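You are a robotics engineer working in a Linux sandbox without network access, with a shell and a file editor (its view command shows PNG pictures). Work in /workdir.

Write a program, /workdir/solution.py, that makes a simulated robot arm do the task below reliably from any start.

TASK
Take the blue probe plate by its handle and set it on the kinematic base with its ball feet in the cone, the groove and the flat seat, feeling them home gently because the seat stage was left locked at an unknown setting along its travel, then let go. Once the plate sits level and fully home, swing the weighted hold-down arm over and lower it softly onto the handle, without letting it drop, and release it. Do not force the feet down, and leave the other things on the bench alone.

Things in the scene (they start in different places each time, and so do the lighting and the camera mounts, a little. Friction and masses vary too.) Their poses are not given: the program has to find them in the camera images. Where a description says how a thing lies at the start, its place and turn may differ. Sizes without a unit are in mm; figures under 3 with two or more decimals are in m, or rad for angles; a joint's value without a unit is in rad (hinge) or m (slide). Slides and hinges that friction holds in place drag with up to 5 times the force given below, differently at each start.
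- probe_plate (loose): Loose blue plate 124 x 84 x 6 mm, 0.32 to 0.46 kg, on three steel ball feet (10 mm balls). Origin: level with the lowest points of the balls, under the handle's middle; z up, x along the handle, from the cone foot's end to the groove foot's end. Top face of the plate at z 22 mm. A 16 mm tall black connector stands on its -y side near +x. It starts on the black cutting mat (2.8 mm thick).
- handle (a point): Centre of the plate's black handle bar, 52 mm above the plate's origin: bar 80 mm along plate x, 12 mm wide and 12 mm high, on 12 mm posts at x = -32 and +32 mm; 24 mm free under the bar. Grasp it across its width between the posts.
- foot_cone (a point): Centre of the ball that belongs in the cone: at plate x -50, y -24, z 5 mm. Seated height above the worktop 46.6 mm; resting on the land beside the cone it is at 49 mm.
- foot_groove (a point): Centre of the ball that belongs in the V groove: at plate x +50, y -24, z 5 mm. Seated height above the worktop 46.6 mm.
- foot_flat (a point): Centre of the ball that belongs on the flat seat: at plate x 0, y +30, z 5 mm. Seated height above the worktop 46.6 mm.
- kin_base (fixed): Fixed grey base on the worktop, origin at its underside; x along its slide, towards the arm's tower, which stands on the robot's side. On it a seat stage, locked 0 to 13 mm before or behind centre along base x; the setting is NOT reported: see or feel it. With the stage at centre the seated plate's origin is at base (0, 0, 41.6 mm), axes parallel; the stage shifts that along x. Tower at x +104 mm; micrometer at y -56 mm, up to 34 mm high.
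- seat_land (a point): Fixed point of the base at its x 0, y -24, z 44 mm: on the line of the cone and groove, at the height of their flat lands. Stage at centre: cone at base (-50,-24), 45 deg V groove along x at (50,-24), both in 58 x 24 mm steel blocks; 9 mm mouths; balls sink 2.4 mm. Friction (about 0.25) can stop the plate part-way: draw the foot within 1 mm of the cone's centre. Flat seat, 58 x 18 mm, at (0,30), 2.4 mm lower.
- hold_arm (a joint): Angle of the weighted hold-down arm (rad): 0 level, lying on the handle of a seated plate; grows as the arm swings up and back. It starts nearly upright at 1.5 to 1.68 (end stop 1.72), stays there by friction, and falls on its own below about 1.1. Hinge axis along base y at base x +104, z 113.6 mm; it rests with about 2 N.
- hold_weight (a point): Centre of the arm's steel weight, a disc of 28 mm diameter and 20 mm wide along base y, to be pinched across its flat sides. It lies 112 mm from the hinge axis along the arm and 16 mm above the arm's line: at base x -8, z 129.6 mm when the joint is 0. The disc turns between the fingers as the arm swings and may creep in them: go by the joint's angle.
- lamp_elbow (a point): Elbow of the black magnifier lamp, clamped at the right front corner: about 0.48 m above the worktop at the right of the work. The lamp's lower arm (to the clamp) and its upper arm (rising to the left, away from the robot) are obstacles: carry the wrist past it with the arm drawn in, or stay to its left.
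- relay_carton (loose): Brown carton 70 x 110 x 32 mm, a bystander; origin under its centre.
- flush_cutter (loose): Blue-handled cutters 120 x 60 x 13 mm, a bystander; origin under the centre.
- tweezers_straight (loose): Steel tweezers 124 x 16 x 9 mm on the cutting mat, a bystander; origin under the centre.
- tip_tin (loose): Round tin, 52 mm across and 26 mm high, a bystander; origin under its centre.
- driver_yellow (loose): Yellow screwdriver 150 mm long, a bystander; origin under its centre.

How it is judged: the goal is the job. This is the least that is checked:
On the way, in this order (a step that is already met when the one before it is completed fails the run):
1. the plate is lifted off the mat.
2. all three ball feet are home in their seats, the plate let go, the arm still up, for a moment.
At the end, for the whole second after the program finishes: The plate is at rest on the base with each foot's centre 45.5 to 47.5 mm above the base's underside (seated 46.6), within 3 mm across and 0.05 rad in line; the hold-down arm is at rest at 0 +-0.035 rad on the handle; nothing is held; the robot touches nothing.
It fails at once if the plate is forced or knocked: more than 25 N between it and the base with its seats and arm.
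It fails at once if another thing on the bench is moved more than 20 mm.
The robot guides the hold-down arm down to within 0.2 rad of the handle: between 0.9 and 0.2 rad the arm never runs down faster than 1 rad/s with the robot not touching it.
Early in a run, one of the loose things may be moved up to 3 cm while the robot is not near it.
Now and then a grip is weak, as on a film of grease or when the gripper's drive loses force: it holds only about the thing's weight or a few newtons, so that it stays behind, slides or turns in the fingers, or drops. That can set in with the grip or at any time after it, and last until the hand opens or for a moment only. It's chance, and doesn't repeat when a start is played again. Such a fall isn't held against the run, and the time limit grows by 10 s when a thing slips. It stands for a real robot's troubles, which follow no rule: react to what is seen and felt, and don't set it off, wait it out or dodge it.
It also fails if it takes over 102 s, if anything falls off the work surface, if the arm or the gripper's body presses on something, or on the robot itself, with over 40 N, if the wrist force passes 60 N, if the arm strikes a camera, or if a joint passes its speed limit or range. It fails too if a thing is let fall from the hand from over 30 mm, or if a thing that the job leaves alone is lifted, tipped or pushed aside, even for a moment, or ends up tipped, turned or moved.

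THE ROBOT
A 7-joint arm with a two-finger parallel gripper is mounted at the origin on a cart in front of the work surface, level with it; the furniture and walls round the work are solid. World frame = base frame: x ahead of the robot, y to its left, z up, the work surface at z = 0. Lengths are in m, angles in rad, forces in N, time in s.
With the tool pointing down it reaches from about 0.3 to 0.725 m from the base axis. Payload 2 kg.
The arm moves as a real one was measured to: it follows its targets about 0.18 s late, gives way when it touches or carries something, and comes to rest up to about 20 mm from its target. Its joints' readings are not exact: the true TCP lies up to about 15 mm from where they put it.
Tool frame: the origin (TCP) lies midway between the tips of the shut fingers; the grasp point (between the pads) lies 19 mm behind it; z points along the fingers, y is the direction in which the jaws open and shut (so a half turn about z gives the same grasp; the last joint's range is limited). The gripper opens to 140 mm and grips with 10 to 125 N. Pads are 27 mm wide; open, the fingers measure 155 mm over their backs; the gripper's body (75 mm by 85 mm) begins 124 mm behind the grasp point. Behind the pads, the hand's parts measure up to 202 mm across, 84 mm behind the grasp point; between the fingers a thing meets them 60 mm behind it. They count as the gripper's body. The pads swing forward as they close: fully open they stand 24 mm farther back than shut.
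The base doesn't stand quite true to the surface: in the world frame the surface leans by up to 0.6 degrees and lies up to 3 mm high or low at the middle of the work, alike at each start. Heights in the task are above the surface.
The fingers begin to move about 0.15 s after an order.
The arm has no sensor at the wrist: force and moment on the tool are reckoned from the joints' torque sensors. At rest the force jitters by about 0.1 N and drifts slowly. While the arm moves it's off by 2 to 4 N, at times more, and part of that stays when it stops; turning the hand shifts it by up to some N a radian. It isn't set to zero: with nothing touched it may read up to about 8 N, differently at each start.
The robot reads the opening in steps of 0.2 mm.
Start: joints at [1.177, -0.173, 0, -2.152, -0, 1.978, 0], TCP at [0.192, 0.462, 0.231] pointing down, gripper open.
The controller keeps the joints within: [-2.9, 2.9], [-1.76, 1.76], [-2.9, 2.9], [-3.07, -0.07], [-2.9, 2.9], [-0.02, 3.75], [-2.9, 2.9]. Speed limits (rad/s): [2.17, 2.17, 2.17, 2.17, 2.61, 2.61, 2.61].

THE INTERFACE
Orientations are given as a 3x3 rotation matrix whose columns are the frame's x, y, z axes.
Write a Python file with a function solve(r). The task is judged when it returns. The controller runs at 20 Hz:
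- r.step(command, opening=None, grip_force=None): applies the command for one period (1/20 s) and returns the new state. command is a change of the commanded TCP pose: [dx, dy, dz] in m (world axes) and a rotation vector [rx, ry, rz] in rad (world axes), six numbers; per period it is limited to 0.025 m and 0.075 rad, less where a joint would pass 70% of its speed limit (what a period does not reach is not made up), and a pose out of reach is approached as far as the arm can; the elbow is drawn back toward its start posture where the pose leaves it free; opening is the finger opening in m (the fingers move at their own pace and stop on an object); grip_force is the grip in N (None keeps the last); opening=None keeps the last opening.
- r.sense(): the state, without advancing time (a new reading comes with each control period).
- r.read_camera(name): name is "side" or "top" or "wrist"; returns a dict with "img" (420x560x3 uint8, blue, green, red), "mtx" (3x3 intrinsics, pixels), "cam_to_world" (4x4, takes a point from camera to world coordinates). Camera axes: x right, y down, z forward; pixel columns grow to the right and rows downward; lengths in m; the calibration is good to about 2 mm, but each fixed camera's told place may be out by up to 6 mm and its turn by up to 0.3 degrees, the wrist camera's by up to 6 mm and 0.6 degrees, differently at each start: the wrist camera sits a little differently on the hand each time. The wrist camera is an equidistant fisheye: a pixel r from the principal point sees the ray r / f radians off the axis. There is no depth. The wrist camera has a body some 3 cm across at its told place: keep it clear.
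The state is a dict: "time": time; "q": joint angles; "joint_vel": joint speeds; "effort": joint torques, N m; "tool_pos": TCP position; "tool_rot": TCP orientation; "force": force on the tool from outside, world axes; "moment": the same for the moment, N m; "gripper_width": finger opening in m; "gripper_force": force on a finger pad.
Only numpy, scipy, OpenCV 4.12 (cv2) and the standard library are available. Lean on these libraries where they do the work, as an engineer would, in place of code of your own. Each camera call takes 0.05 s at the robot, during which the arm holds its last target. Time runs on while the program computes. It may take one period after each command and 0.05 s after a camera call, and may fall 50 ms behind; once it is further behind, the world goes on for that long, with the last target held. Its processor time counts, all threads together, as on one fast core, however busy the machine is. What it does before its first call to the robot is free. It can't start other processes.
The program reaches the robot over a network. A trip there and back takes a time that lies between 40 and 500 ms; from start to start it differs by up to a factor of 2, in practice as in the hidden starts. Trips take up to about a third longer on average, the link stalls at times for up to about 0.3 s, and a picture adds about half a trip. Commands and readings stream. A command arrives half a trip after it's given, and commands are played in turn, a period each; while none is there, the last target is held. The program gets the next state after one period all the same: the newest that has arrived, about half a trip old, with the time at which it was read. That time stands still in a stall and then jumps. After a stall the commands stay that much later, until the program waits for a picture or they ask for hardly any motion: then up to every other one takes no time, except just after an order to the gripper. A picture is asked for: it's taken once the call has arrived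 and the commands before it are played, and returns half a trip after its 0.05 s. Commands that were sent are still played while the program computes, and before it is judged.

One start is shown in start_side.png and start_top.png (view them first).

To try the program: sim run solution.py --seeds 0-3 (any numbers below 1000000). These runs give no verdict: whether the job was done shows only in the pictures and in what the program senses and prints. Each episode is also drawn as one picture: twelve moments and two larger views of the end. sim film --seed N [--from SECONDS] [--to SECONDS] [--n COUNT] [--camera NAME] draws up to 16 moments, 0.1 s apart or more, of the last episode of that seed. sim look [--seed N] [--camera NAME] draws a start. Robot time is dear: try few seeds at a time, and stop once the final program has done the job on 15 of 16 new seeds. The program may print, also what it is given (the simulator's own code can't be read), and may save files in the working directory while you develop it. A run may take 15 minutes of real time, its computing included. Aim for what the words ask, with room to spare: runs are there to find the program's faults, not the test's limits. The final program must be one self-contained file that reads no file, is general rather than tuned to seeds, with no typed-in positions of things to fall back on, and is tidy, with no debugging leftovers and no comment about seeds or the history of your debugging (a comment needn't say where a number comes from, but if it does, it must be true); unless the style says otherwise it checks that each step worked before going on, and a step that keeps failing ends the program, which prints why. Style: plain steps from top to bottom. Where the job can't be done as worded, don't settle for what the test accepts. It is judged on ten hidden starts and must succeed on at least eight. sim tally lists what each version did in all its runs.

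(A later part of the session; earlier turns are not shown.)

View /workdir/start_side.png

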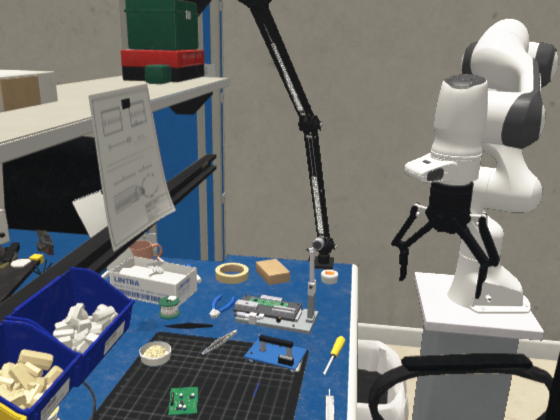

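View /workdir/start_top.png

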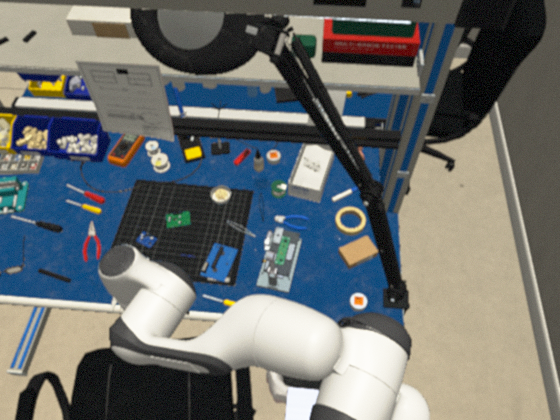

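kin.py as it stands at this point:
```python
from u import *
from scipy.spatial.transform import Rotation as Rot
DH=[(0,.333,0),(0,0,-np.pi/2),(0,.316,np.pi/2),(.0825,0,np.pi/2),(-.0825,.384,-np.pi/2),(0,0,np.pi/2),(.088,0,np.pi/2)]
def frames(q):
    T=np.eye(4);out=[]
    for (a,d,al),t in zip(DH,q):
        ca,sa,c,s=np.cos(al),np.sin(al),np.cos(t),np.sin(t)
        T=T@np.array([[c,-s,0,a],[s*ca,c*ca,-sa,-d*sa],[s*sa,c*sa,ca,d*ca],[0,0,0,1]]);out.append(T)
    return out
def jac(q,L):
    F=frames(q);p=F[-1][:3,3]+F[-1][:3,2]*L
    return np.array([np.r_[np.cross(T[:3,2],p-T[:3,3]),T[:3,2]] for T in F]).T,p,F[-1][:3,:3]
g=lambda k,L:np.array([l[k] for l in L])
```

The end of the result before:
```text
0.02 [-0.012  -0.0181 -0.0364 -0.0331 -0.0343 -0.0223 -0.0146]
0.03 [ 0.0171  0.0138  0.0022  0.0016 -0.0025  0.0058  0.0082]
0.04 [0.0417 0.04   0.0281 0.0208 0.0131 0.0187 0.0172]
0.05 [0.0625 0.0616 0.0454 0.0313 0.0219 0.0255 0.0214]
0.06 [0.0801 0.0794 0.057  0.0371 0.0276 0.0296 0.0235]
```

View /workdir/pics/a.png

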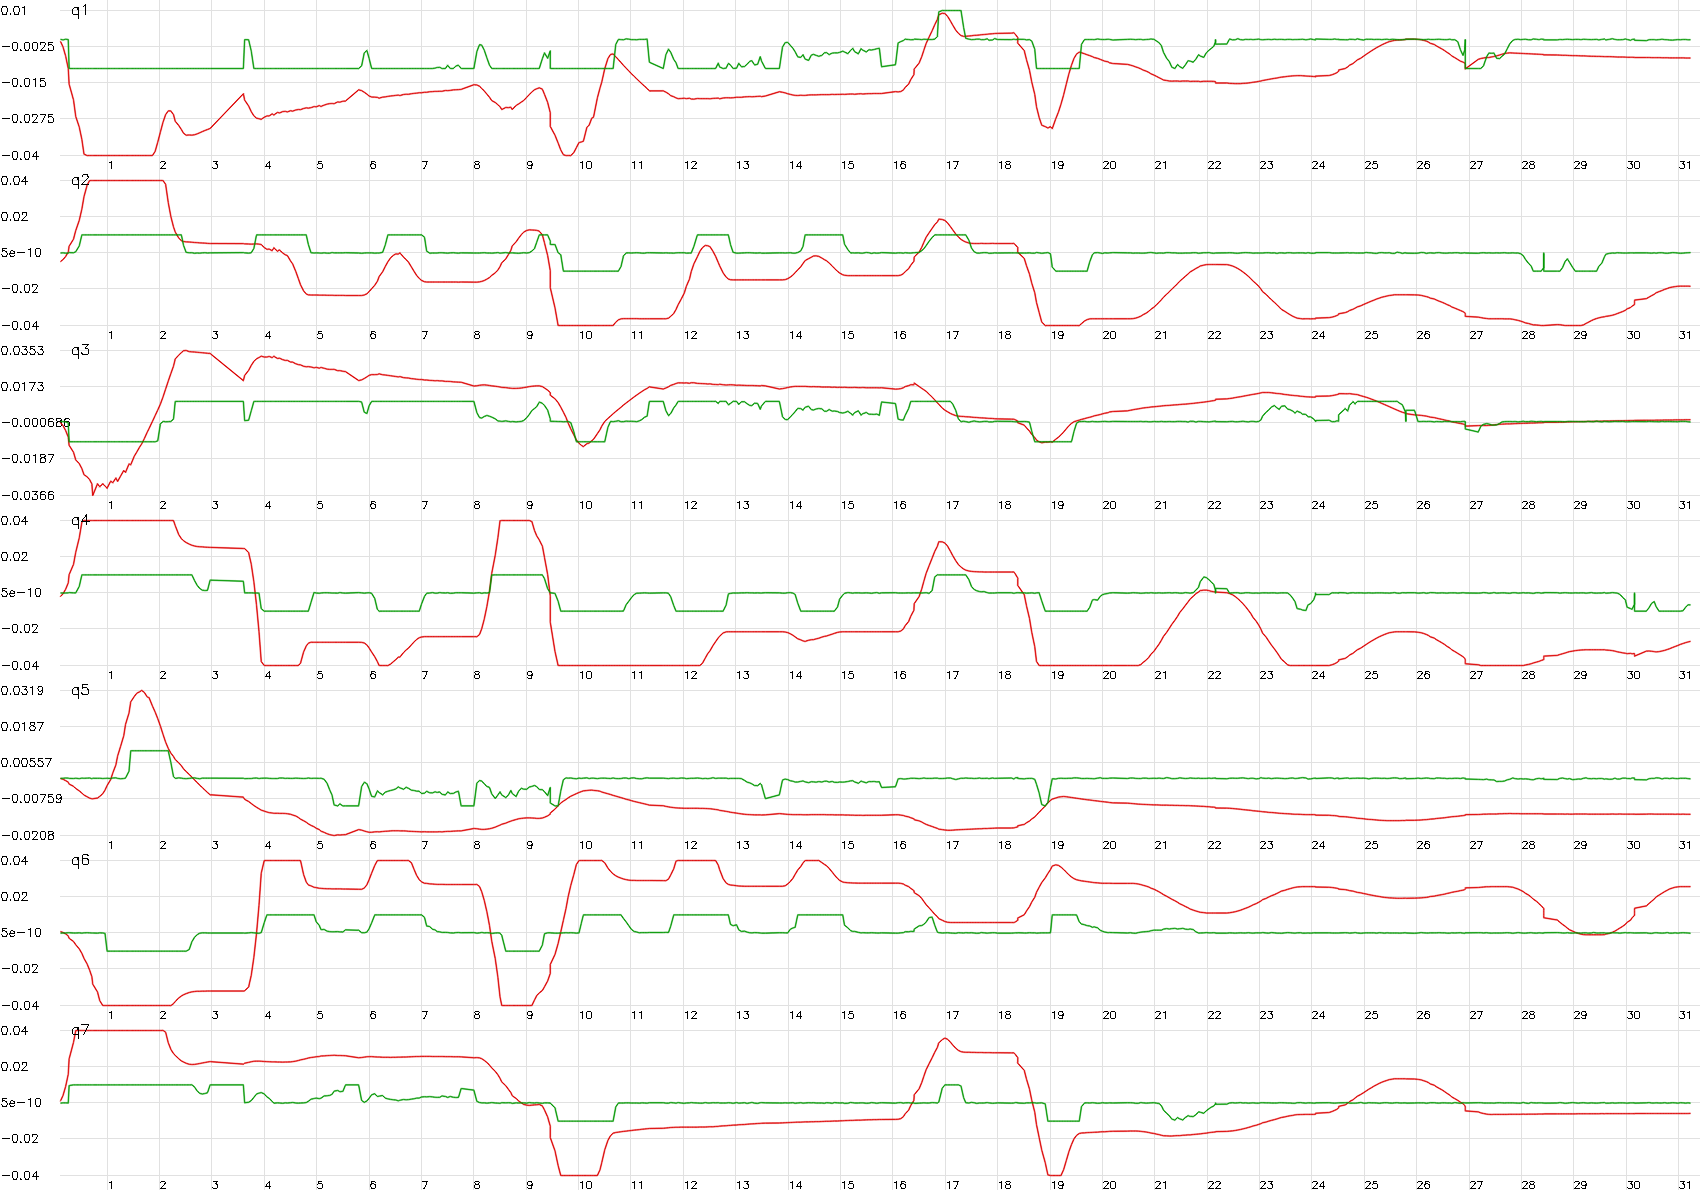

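```bash
cd /workdir; cat > id2.py <<'E'
from kin import *
from scipy.optimize import least_squares
import sys
o=pickle.load(open('d/e1_2.pkl','rb'));L=o['log']
t=g('time',L);q=g('q',L);v=g('joint_vel',L)
def sim(k):
    qd=np.array([1.177,-0.173,0,-2.152,0,1.978,0]);_,p0,R0=jac(qd,.3509);out=[]
    off=p0-[0.192,0.462,0.231]
    for l in L:
        J,p,R=jac(qd,.3509);N=np.eye(7)-np.linalg.pinv(J)@J
        qd=qd+N[:,2]*(-k*qd[2])
        for _ in range(2):
            J,p,R=jac(qd,.3509);qd=qd+np.linalg.pinv(J)@np.r_[l['P']+off-p,Rot.from_matrix(l['R']@R.T).as_rotvec()]
        out.append(qd)
    return np.array(out)
qd=sim(.033);d=3;e=qd[:-d]-q[d:];q=q[d:];v=v[d:];t=t[d:]
Kq=np.array([40,30,50,25,35,25,10.]);Kd=np.array([4,6,5,5,3,2,1.])
for Lx in (.107,.25,.3509):
  Js=np.array([jac(a,Lx)[0] for a in q])
  for kx in (400,750):
    Kx=np.array([kx]*3+[15]*3);Dx=np.array([37]*3+[2]*3)
    tau=Kq*e+np.einsum('nij,ni->nj',Js,Kx*np.einsum('nij,nj->ni',Js,e))-Kd*v-np.einsum('nij,ni->nj',Js,Dx*np.einsum('nij,nj->ni',Js,v))
    ok=np.abs(v).max(1)<.06
    res=[]
    for j in range(7):
        a=tau[ok&(v[:,j]>.005),j];b=tau[ok&(v[:,j]<-.005),j]
        res.append('%.2f(%.2f)/%.2f(%.2f)'%(np.mean(a) if len(a) else 0,np.std(a) if len(a) else 0,np.mean(b) if len(b) else 0,np.std(b) if len(b) else 0))
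    print(Lx,kx,*res)
    if Lx==.107 and kx==400:
        plot('pics/a.png',t,[('q%d'%(j+1),np.c_[np.clip(tau[:,j],-2.5,2.5),np.clip(v[:,j],-.01,.01)*50]) for j in range(7)],H=170)
E
python3 id2.py
```

View /workdir/pics/a.png

```text
0.107 400 0.79(0.51)/-0.95(0.71) -0.63(0.81)/-3.21(0.36) 0.21(0.44)/-3.75(0.50) 1.38(0.31)/-0.70(0.34) 0.00(0.00)/-0.48(0.08) 0.88(0.02)/-0.84(0.02) 0.47(0.05)/-0.44(0.01)
0.107 750 1.92(1.01)/-1.56(1.42) -0.77(1.38)/-5.03(0.69) 0.26(0.91)/-7.08(1.23) 2.30(0.55)/-0.97(0.58) 0.00(0.00)/-0.52(0.14) 0.76(0.12)/-0.63(0.03) 0.47(0.05)/-0.44(0.01)
0.25 400 0.29(0.52)/-1.17(0.75) -0.74(0.79)/-2.80(0.35) -0.04(0.45)/-4.29(0.78) 1.79(0.56)/-0.69(0.44) 0.00(0.00)/-0.68(0.27) 0.93(0.18)/-0.97(0.02) 0.47(0.05)/-0.44(0.01)
0.25 750 1.00(1.03)/-1.97(1.51) -1.00(1.44)/-4.26(0.68) -0.21(0.89)/-8.16(1.77) 3.11(1.00)/-0.98(0.69) 0.00(0.00)/-0.93(0.55) 0.85(0.44)/-0.82(0.04) 0.47(0.05)/-0.44(0.01)
0.3509 400 -0.06(0.52)/-1.32(0.79) -0.91(0.89)/-2.64(0.35) -0.25(0.48)/-4.71(1.00) 2.16(0.89)/-0.52(0.58) 0.00(0.00)/-0.89(0.41) 1.16(0.29)/-1.20(0.03) 0.47(0.05)/-0.44(0.01)
0.3509 750 0.35(1.04)/-2.26(1.60) -1.32(1.63)/-3.98(0.66) -0.58(0.93)/-8.98(2.21) 3.83(1.63)/-0.69(0.93) 0.00(0.00)/-1.34(0.84) 1.28(0.65)/-1.23(0.06) 0.47(0.05)/-0.44(0.01)
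```

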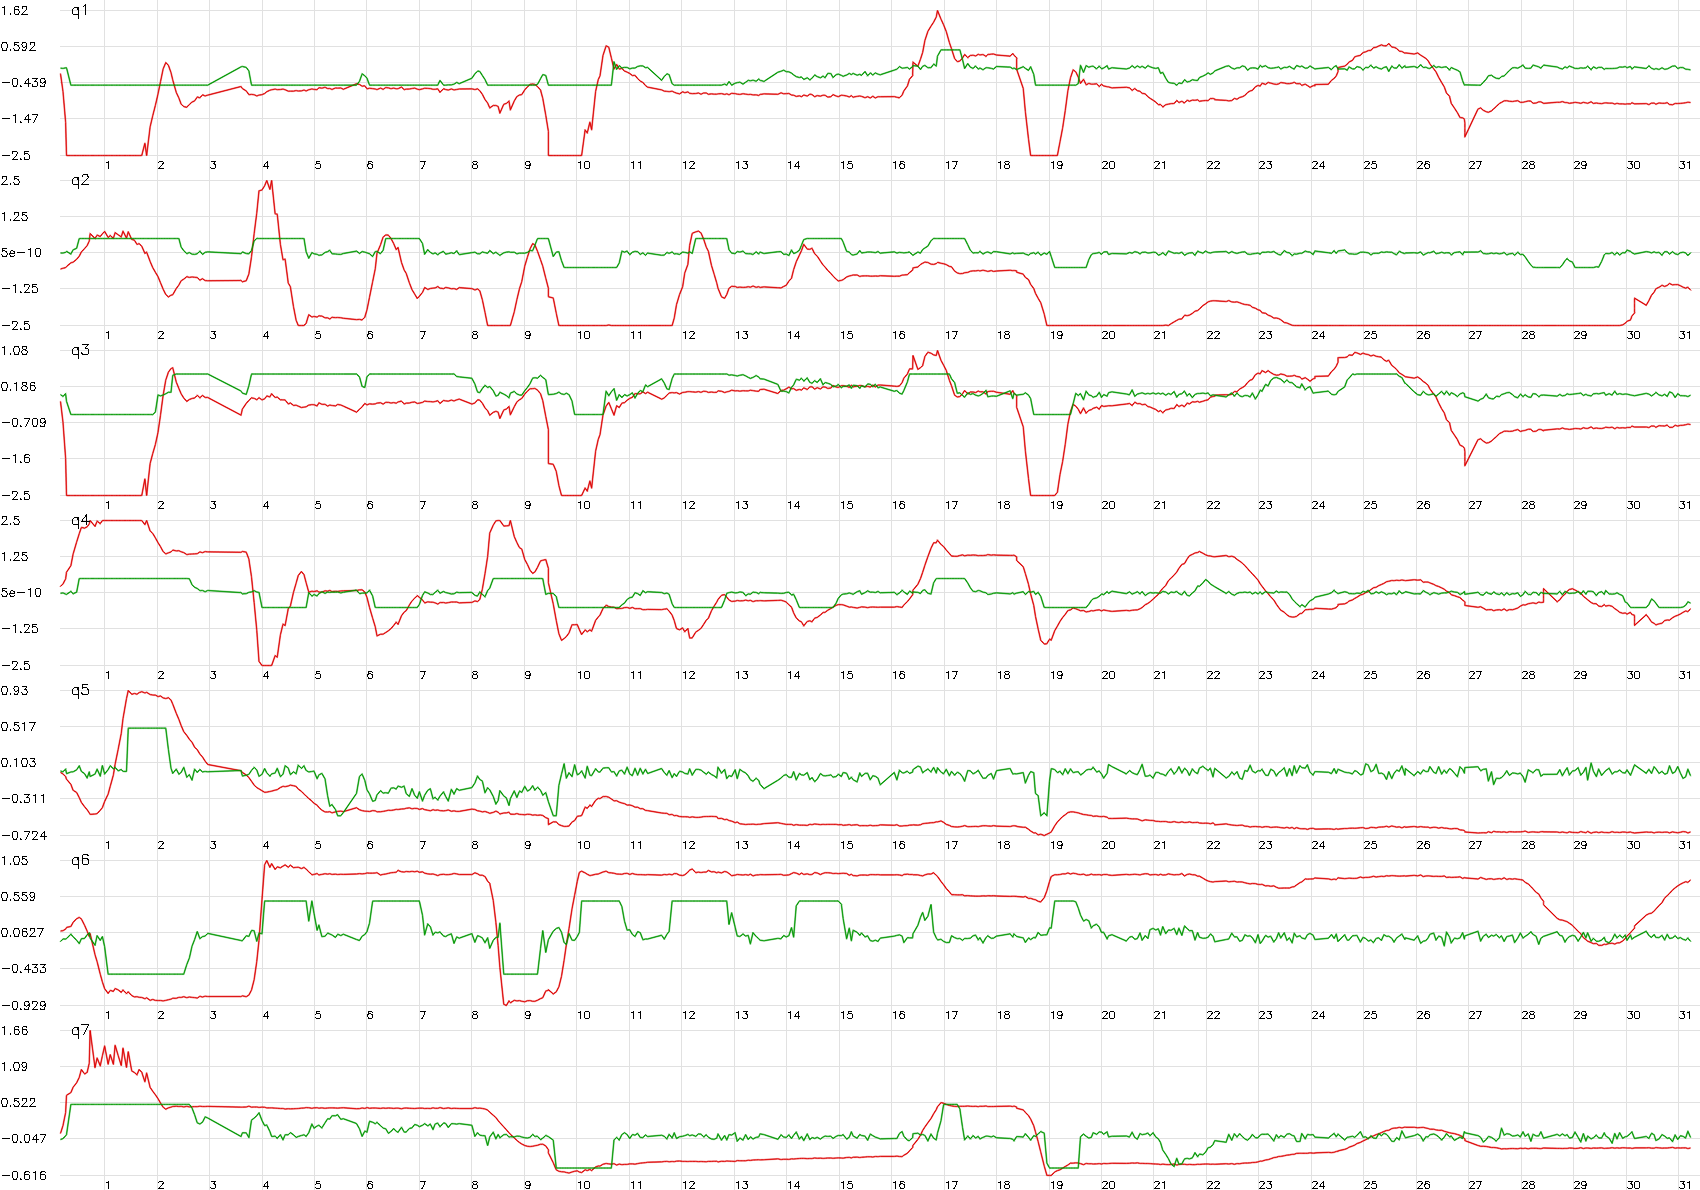

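```bash
cd /workdir; cat > v1.py <<'E'
from kin import *
from scipy.optimize import least_squares
o=pickle.load(open('d/e1_2.pkl','rb'));pics=[p for i,p in enumerate(o['pics']) if i not in(1,2)]
def pose(x):
    T=np.eye(4);T[:3,:3]=Rot.from_rotvec(x[3:]).as_matrix();T[:3,3]=x[:3];return T
def orthoT(c,T,z,x0,x1,y0,y1,res,fish=True):
    Y,X=np.meshgrid(np.arange(y1,y0,-res),np.arange(x0,x1,res),indexing='ij')
    uv=proj(c,np.stack([X,Y,X*0+z],-1)/1e3@T[:3,:3].T+T[:3,3],fish).astype(np.float32)
    im=cv2.remap(c['img'],uv[...,0],uv[...,1],cv2.INTER_CUBIC)
    for x in range(int(np.ceil(x0/10))*10,int(x1),10):
        u=int((x-x0)/res);cv2.line(im,(u,0),(u,8),(0,0,255));cv2.putText(im,str(x),(u-8,20),0,.35,(0,255,255))
    for y in range(int(np.ceil(y0/10))*10,int(y1),10):
        u=int((y1-y)/res);cv2.line(im,(0,u),(8,u),(0,0,255));cv2.putText(im,str(y),(10,u+4),0,.35,(0,255,255))
    return im
if __name__=='__main__':
    c=pics[4]
    P=np.array([[-50,-24,44],[-21,-12,44],[-21,-36,44],[79,-12,44],[79,-36,44],[21,-12,44],[21,-36,44],[29,39,41.6],[29,21,41.6],[-29,39,41.6],[-29,21,41.6],[-79,-36,44]])/1e3
    U=np.array([[615,722],[596,620],[675,638],[677,272],[765,290],[628,477],[712,497],[472,408],[525,421],[434,601],[487,613],[636,821]])/3-1/3
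    f=lambda x:(proj(c,P@pose(x)[:3,:3].T+x[:3],True)-U).ravel()
    s=least_squares(f,[.52,.18,0,0,0,3.0]);print(s.x,s.fun);T=pose(s.x);np.save('d/Tb.npy',T)
    cv2.imwrite('pics/a.png',np.vstack([orthoT(pics[i],T,44,-125,150,-75,65,.2) for i in (5,7)]))
    c=pics[2]
    cv2.imwrite('pics/b.png',cv2.resize(c['img'][150:350,220:420],None,fx=5,fy=5,interpolation=cv2.INTER_CUBIC))
E
python3 v1.py
```

View /workdir/pics/a.png

View /workdir/pics/b.png

```text
[ 0.5045  0.1829  0.0071 -0.012  -0.0228  2.8665] [ 0.2665  0.2983 -0.0322 -0.4088  0.3862  0.7325  0.5001 -0.0856 -0.5497  0.5043 -0.1486 -0.4921 -0.5016 -0.1634 -0.7237 -0.1611  0.5402 -0.0767 -0.1022
 -0.5819  0.3357  0.4726  0.0362 -0.0555]
```

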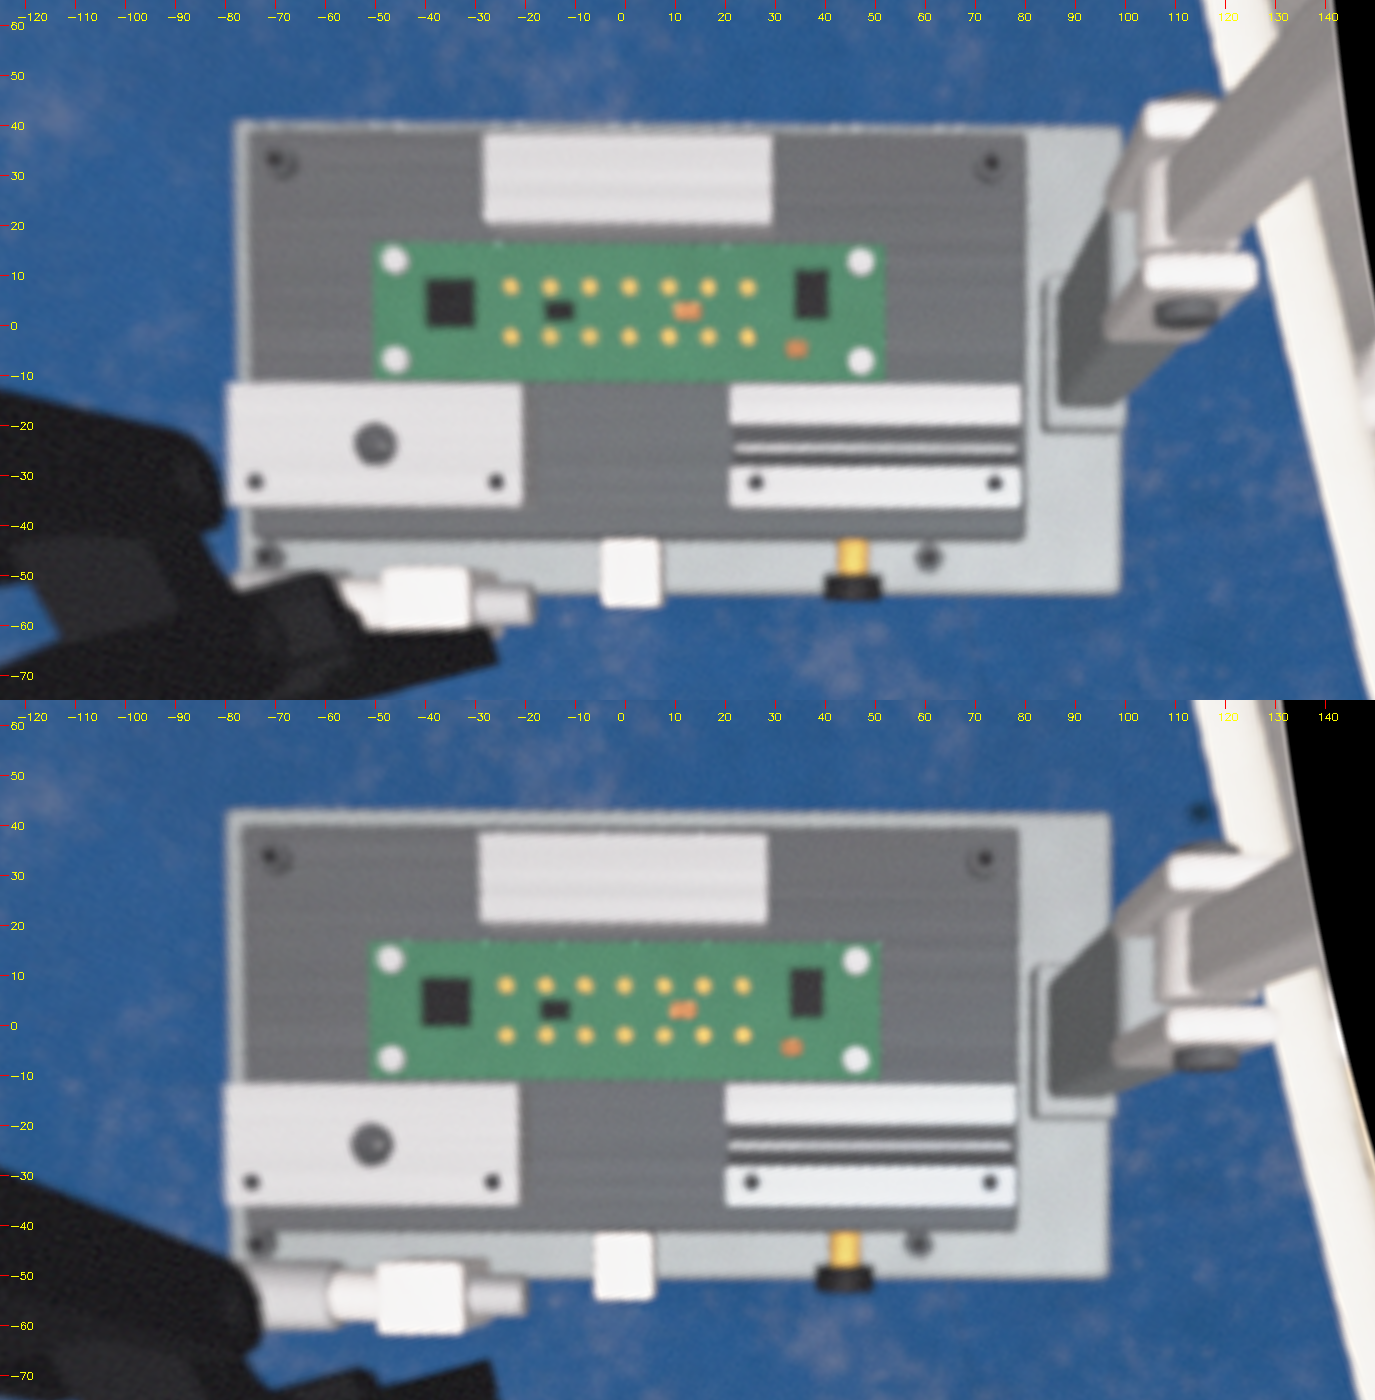

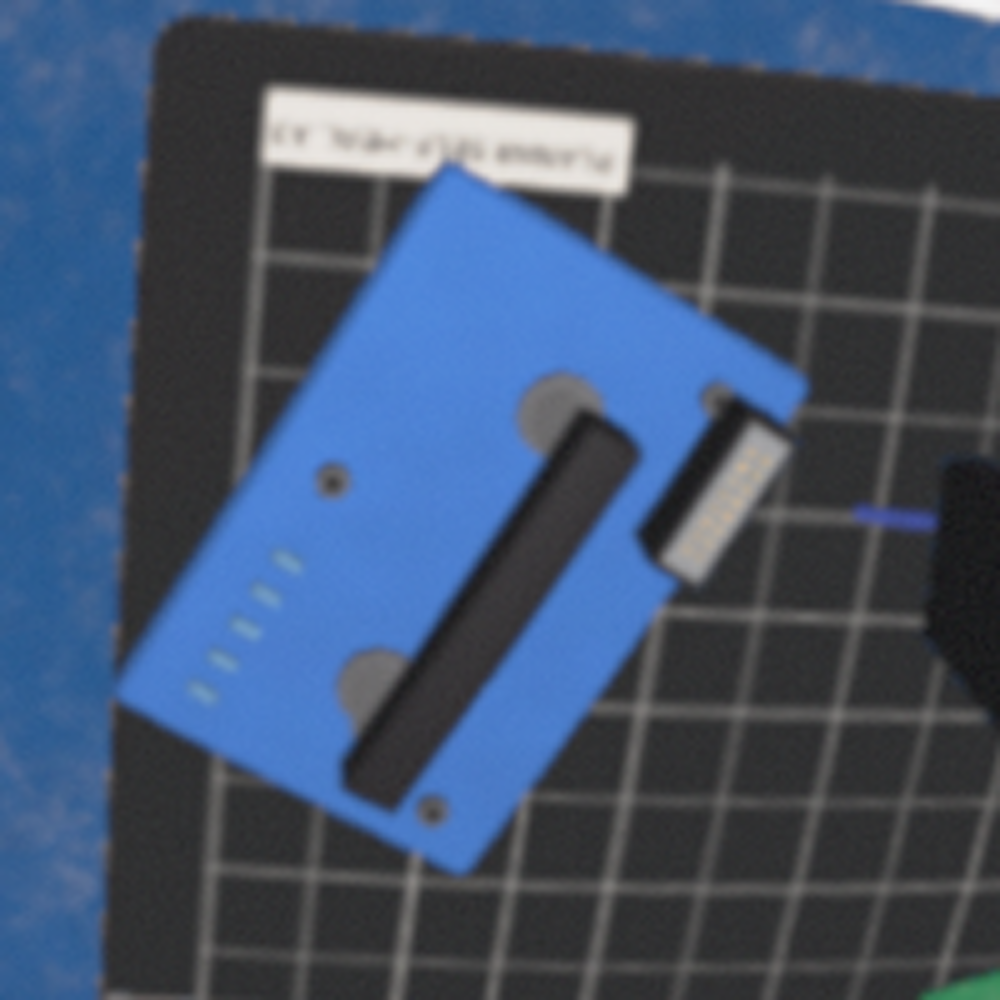

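```bash
cd /workdir; cat > vis.py <<'E'
from v1 import *
GREY=(1/3,1/3,1/3);DARK=(-1/3,-1/3,-1/3);BLUE=(1,0,-1);GREEN=(0,1,-1);RED=(0,0,1);GOLD=(-1,0,1)
def line(a,b,ch,step=3.,n=None):
    a,b=np.array(a,float),np.array(b,float);L=np.linalg.norm(b-a);t=(b-a)/L
    s=np.linspace(2,L-2,n or max(2,int(round(L/step))))
    return np.c_[a+s[:,None]*t,np.tile(t,(len(s),1)),np.tile(ch,(len(s),1))]
def rect(x0,x1,y0,y1,z,ch,n=(None,None)):
    c=[(x0,y0,z),(x1,y0,z),(x1,y1,z),(x0,y1,z)]
    return np.vstack([line(c[i],c[(i+1)%4],ch,n=n[i%2]) for i in range(4)])
def ring(x,y,z,r,ch,n=8):
    a=np.arange(n)*2*np.pi/n;c,s=np.cos(a),np.sin(a)
    return np.c_[x+r*c,y+r*s,z+0*a,-s,c,0*a,np.tile(ch,(n,1))]
def W(T,P): return P@T[:3,:3].T/1e3+T[:3,3]
def measure(c,T,E,reach,floor=6):
    uv=proj(c,W(T,E[:,:3]),True);t=proj(c,W(T,E[:,:3]+.1*E[:,3:6]),True)-uv;t/=np.linalg.norm(t,axis=1)[:,None]
    n=np.c_[-t[:,1],t[:,0]];s=np.arange(-reach-1,reach+1.1,.5)
    G=(uv[:,None]+s[:,None]*n[:,None]).astype(np.float32)
    if 'f' not in c: c['f']=cv2.GaussianBlur(c['img'].astype(np.float32),(0,0),.6)
    sig=np.einsum('nsc,nc->ns',cv2.remap(c['f'],G[...,0],G[...,1],cv2.INTER_CUBIC),E[:,6:9])
    gr=sig[:,:-2]-sig[:,2:];k=gr[:,1:-1].argmax(1)+1;i=np.arange(len(k))
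    a,b,d=gr[i,k-1],gr[i,k],gr[i,k+1]
    ok=(b>floor)&(b>=a)&(b>=d)&(uv>8).all(1)&(uv<[552,412]).all(1)
    off=s[k+1]+.25*(a-d)/np.minimum(a-2*b+d,-1e-6)
    return uv+off[:,None]*n,n,ok,b
def draw(c,T,E,m=None,k=5):
    uv=proj(c,W(T,E[:,:3]),True);lo=np.maximum(uv.min(0).astype(int)-15,0);hi=np.minimum(uv.max(0).astype(int)+15,[560,420])
    im=cv2.resize(c['img'][lo[1]:hi[1],lo[0]:hi[0]],None,fx=k,fy=k,interpolation=cv2.INTER_CUBIC)
    for i,p in enumerate(uv):
        cv2.circle(im,tuple(((p-lo+.5)*k).astype(int)),2,(0,0,255) if m is None or m[i] else (255,0,255),-1)
    return im
def tile(ims,cols):
    h=max(i.shape[0] for i in ims);w=max(i.shape[1] for i in ims)
    ims=[cv2.copyMakeBorder(i,0,h-i.shape[0],0,w-i.shape[1],0) for i in ims]
    while len(ims)%cols: ims.append(ims[0]*0)
    return np.vstack([np.hstack(ims[i:i+cols]) for i in range(0,len(ims),cols)])
def bundle(pics,Ts,model,D,reaches=(5,3,2,2),pw=.01):
    keys=list(D);d0=np.array([D[k] for k in keys],float);d=d0.copy();bl=np.zeros(len(pics))
    for reach in reaches:
        M=[measure(c,T,model(dict(zip(keys,d))),reach) for c,T in zip(pics,Ts)]
        def f(x):
            E=model(dict(zip(keys,x[:len(d)])));out=[]
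            for i,(c,T,(u,n,ok,_)) in enumerate(zip(pics,Ts,M)):
                y=x[len(d)+7*i:][:7];Tn=T@pose(y[:6]*[1e-3,1e-3,1e-3,1e-2,1e-2,1e-2])
                out.append((((proj(c,W(Tn,E[:,:3]),True)-u)*n).sum(1)+y[6])*ok);out.append(y[:6]*.01)
            return np.concatenate(out+[(x[:len(d)]-d0)*pw])
        s=least_squares(f,np.r_[d,np.zeros(7*len(pics))],loss='cauchy',f_scale=.3*max(1,reach-2),max_nfev=25)
        d=s.x[:len(d)];y=s.x[len(d):].reshape(-1,7)
        Ts=[T@pose(a[:6]*[1e-3,1e-3,1e-3,1e-2,1e-2,1e-2]) for T,a in zip(Ts,y)]
    print({k:round(float(v),2) for k,v in zip(keys,d)},'med',np.median(np.abs(s.fun[s.fun!=0])))
    for T,a in zip(Ts,y): print(T[:3,3]*1e3,Rot.from_matrix(T[:3,:3]).as_euler('xyz'),a[6].round(2))
    return Ts,dict(zip(keys,d)),M
E
cat > v2.py <<'E'
from vis import *
T=np.load('d/Tb.npy')
def model(D):
    e=[rect(-79,-21,-36,-12,44,GREY),rect(21,79,-19.5,-12,44,GREY),rect(21,79,-36,-28.5,44,GREY),rect(-29,29,21,39,41.6,GREY),ring(-50,-24,44,4.5,DARK,12)]
    e+=[ring(sx*D['wx'],y,D['wz'],D['wr'],RED) for sx in(-1,1) for y in (D['wy0'],D['wy1'])]
    e+=[ring(i*D['gx'],y,D['gz'],D['gr'],RED,4) for i in range(-3,4) for y in (D['gy0'],D['gy1'])]
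    e+=[ring(sx*x,D['sy'],44,D['sr'],DARK,4) for sx in(-1,1) for x in (26,74)]
    e+=[rect(-D['px'],D['px'],D['py0'],D['py1'],D['pz'],GREEN,(20,6))]
    e+=[rect(D['bx0'],D['bx1'],D['by0'],D['by1'],D['bz'],RED,(40,24))]
    e+=[rect(-D['tx'],D['tx'],D['ty0'],D['ty1'],D['tz'],DARK,(30,20))]
    return np.vstack(e)
D=dict(wx=48,wy0=-7.3,wy1=13,wz=39,wr=2.8,gx=8,gy0=-2,gy1=8,gz=39,gr=1.7,sy=-31.5,sr=1.6,px=52,py0=-11.5,py1=17,pz=38,bx0=-100,bx1=102,by0=-55,by1=50,bz=10,tx=79,ty0=-41,ty1=41,tz=36)
if __name__=='__main__':
    # triangulate the base plate's corners first
    def known(D): return model(dict(globals()['D']))[:150]
    Ts,_,_=bundle(pics,[T]*8,known,{'a':0},(6,4,2))
    pickle.dump(Ts,open('d/Ts.pkl','wb'))
    cv2.imwrite('pics/a.png',tile([orthoT(pics[i],Ts[i],z,-125,150,-75,65,.33) for i in (1,3,7) for z in (10,36)],2))
E
python3 v2.py
```

View /workdir/pics/a.png

```text
{'a': 0.0} med 0.08206136467713299
[501.8745 182.1464   9.1539] [0.0002 0.0158 2.8628] 0.31
[501.0531 182.4994   8.7407] [0.0031 0.018  2.8649] 0.24
[500.7875 182.5941   8.3675] [0.0033 0.02   2.8655] 0.22
[506.2235 180.1922   7.3677] [0.0222 0.0416 2.8684] 0.43
[504.807  180.6576   7.0508] [0.0239 0.0192 2.8655] 0.43
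[504.6095 180.9308   7.1363] [0.0228 0.0179 2.8661] 0.4
[503.7635 181.4864   7.3715] [0.0151 0.0178 2.8657] 0.35
[505.423  180.0762   6.6995] [0.0363 0.0216 2.866 ] 0.42
```

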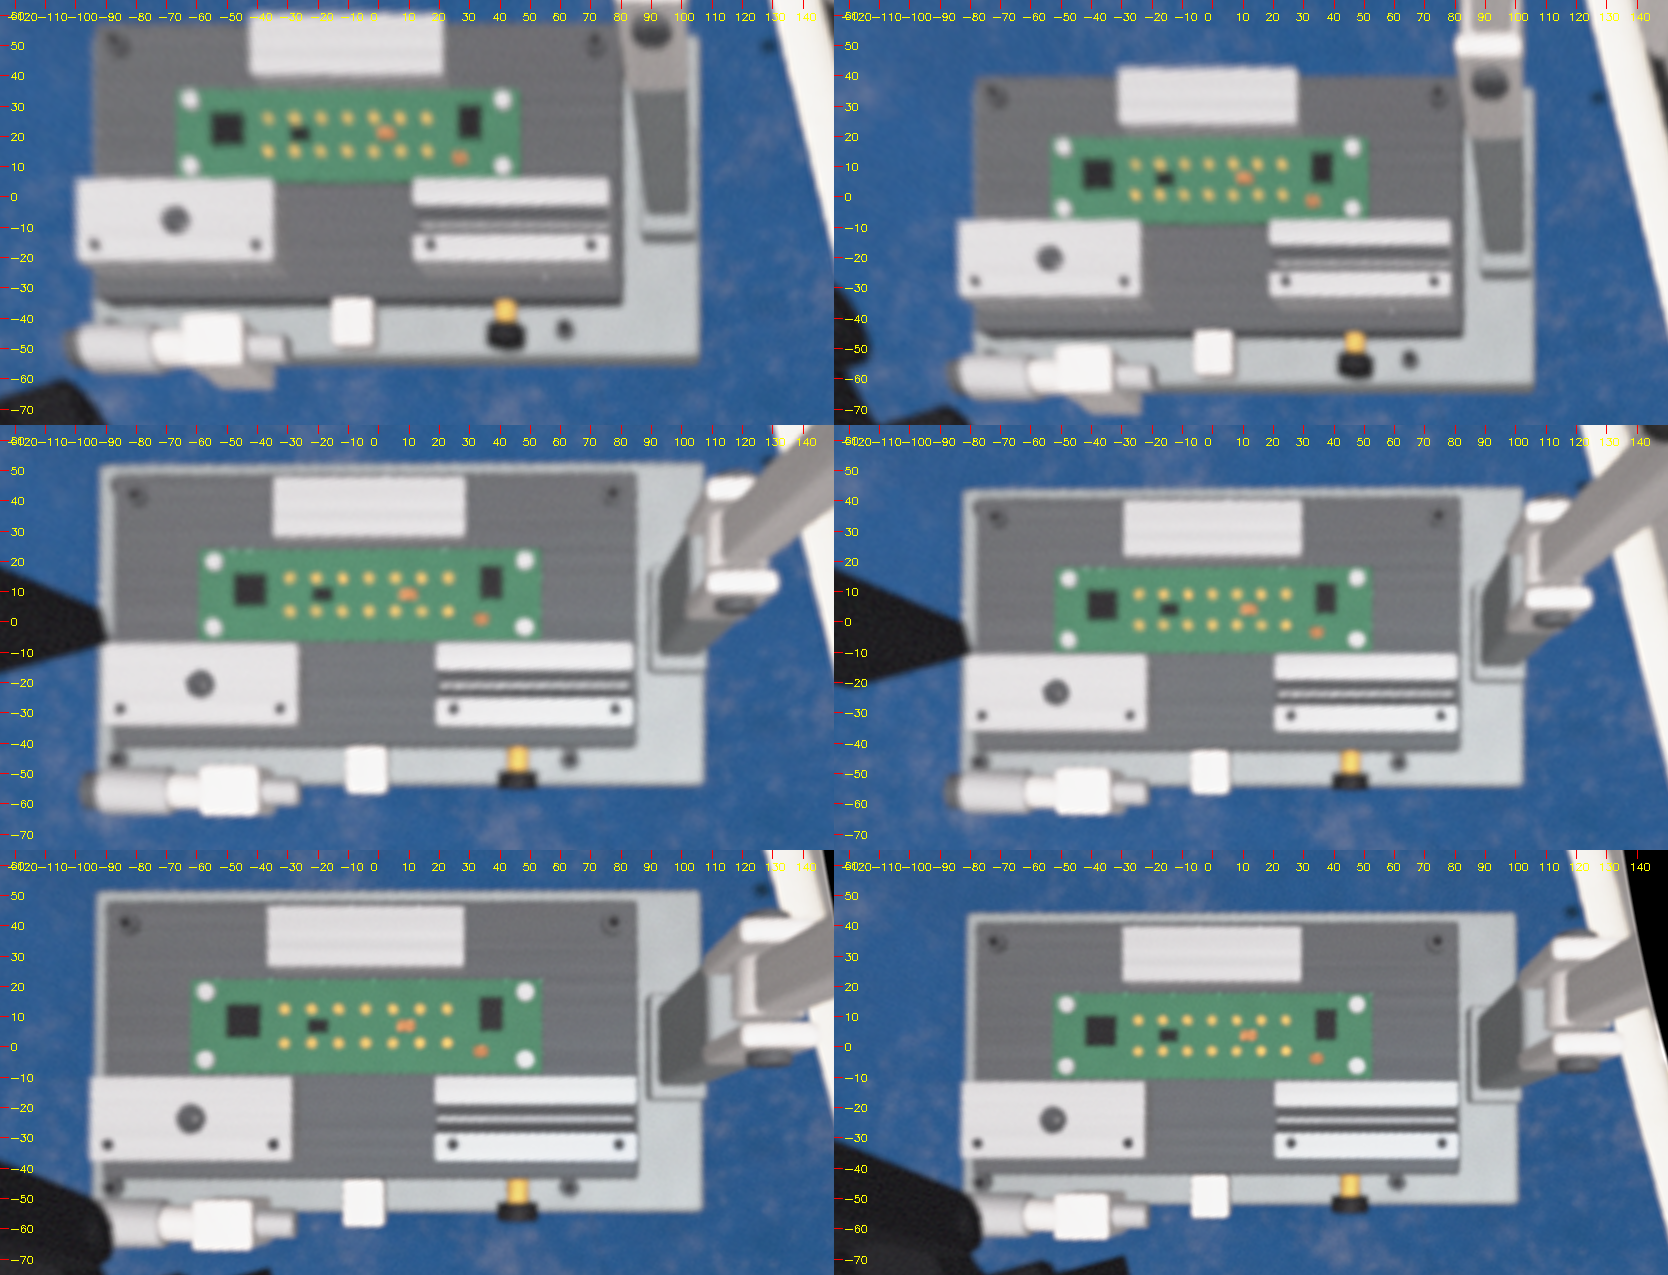

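```bash
cd /workdir; cat > v3.py <<'E'
from v2 import *
import v2
Ts=pickle.load(open('d/Ts.pkl','rb'))
def model(D):
    e=[rect(-79,-21,-36,-12,44,GREY),rect(21,79,-19.5,-12,44,GREY),rect(21,79,-36,-28.5,44,GREY),rect(-29,29,21,39,41.6,GREY),ring(-50,-24,44,D['cr'],DARK,12)]
    e+=[ring(sx*D['wx'],y,D['wz'],D['wr'],RED) for sx in(-1,1) for y in (D['wy0'],D['wy1'])]
    e+=[ring(i*D['gx'],y,D['gz'],D['gr'],RED,4) for i in range(-3,4) for y in (D['gy0'],D['gy1'])]
    e+=[ring(sx*x,D['sy'],44,D['sr'],DARK,4) for sx in(-1,1) for x in (26,74)]
    p=D['pz'];e+=[rect(-D['px'],D['px'],D['py0'],D['py1'],p,GREEN,(20,6))[20:]]
    e+=[rect(D['bx0'],D['bx1'],D['by0'],D['by1'],D['bz'],RED,(40,24))[20:]]
    e+=[rect(-D['tx'],D['tx'],D['ty0'],D['ty1'],D['tz'],DARK,(30,20))[30:]]
    return np.vstack(e)
D=dict(cr=4.5,wx=47,wy0=-7,wy1=13,wz=41,wr=2.8,gx=8,gy0=-2,gy1=8,gz=41,gr=1.7,sy=-31.5,sr=1.6,px=52,py0=-11.5,py1=17,pz=40,bx0=-93,bx1=107,by0=-53,by1=52,bz=10,tx=81,ty0=-42,ty1=42,tz=34)
Ts,D,M=bundle(pics,Ts,model,D,(3,2,2))
pickle.dump(Ts,open('d/Ts2.pkl','wb'))
cv2.imwrite('pics/a.png',tile([draw(pics[i],Ts[i],model(D),M[i][2],4) for i in (1,4,7)],3))
E
python3 v3.py
```

View /workdir/pics/a.png

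```text
{'cr': 3.82, 'wx': 47.04, 'wy0': -6.28, 'wy1': 13.59, 'wz': 41.09, 'wr': 2.24, 'gx': 8.01, 'gy0': -1.41, 'gy1': 8.65, 'gz': 40.18, 'gr': 1.32, 'sy': -31.51, 'sr': 1.13, 'px': 51.83, 'py0': -10.41, 'py1': 17.39, 'pz': 39.59, 'bx0': -93.89, 'bx1': 105.72, 'by0': -52.71, 'by1': 53.11, 'bz': 11.16, 'tx': 82.08, 'ty0': -42.04, 'ty1': 44.04, 'tz': 28.24} med 0.11894386167855861
[502.0847 181.7749   8.3234] [0.0007 0.0163 2.8624] 0.31
[501.2584 182.319    8.1622] [-0.0005  0.0195  2.8657] 0.27
[500.9207 182.5316   8.1588] [0.0017 0.0213 2.8671] 0.25
[505.5153 181.3173   6.4473] [0.0005 0.0196 2.8657] 0.33
[505.0767 181.6462   6.6452] [0.0011 0.0207 2.8665] 0.32
[504.883  181.8026   6.6035] [0.0012 0.0207 2.8664] 0.33
[504.0397 182.1373   6.9117] [-0.0014  0.0199  2.8661] 0.32
[505.6787 181.6507   6.3215] [0.0002 0.0211 2.8664] 0.32
```

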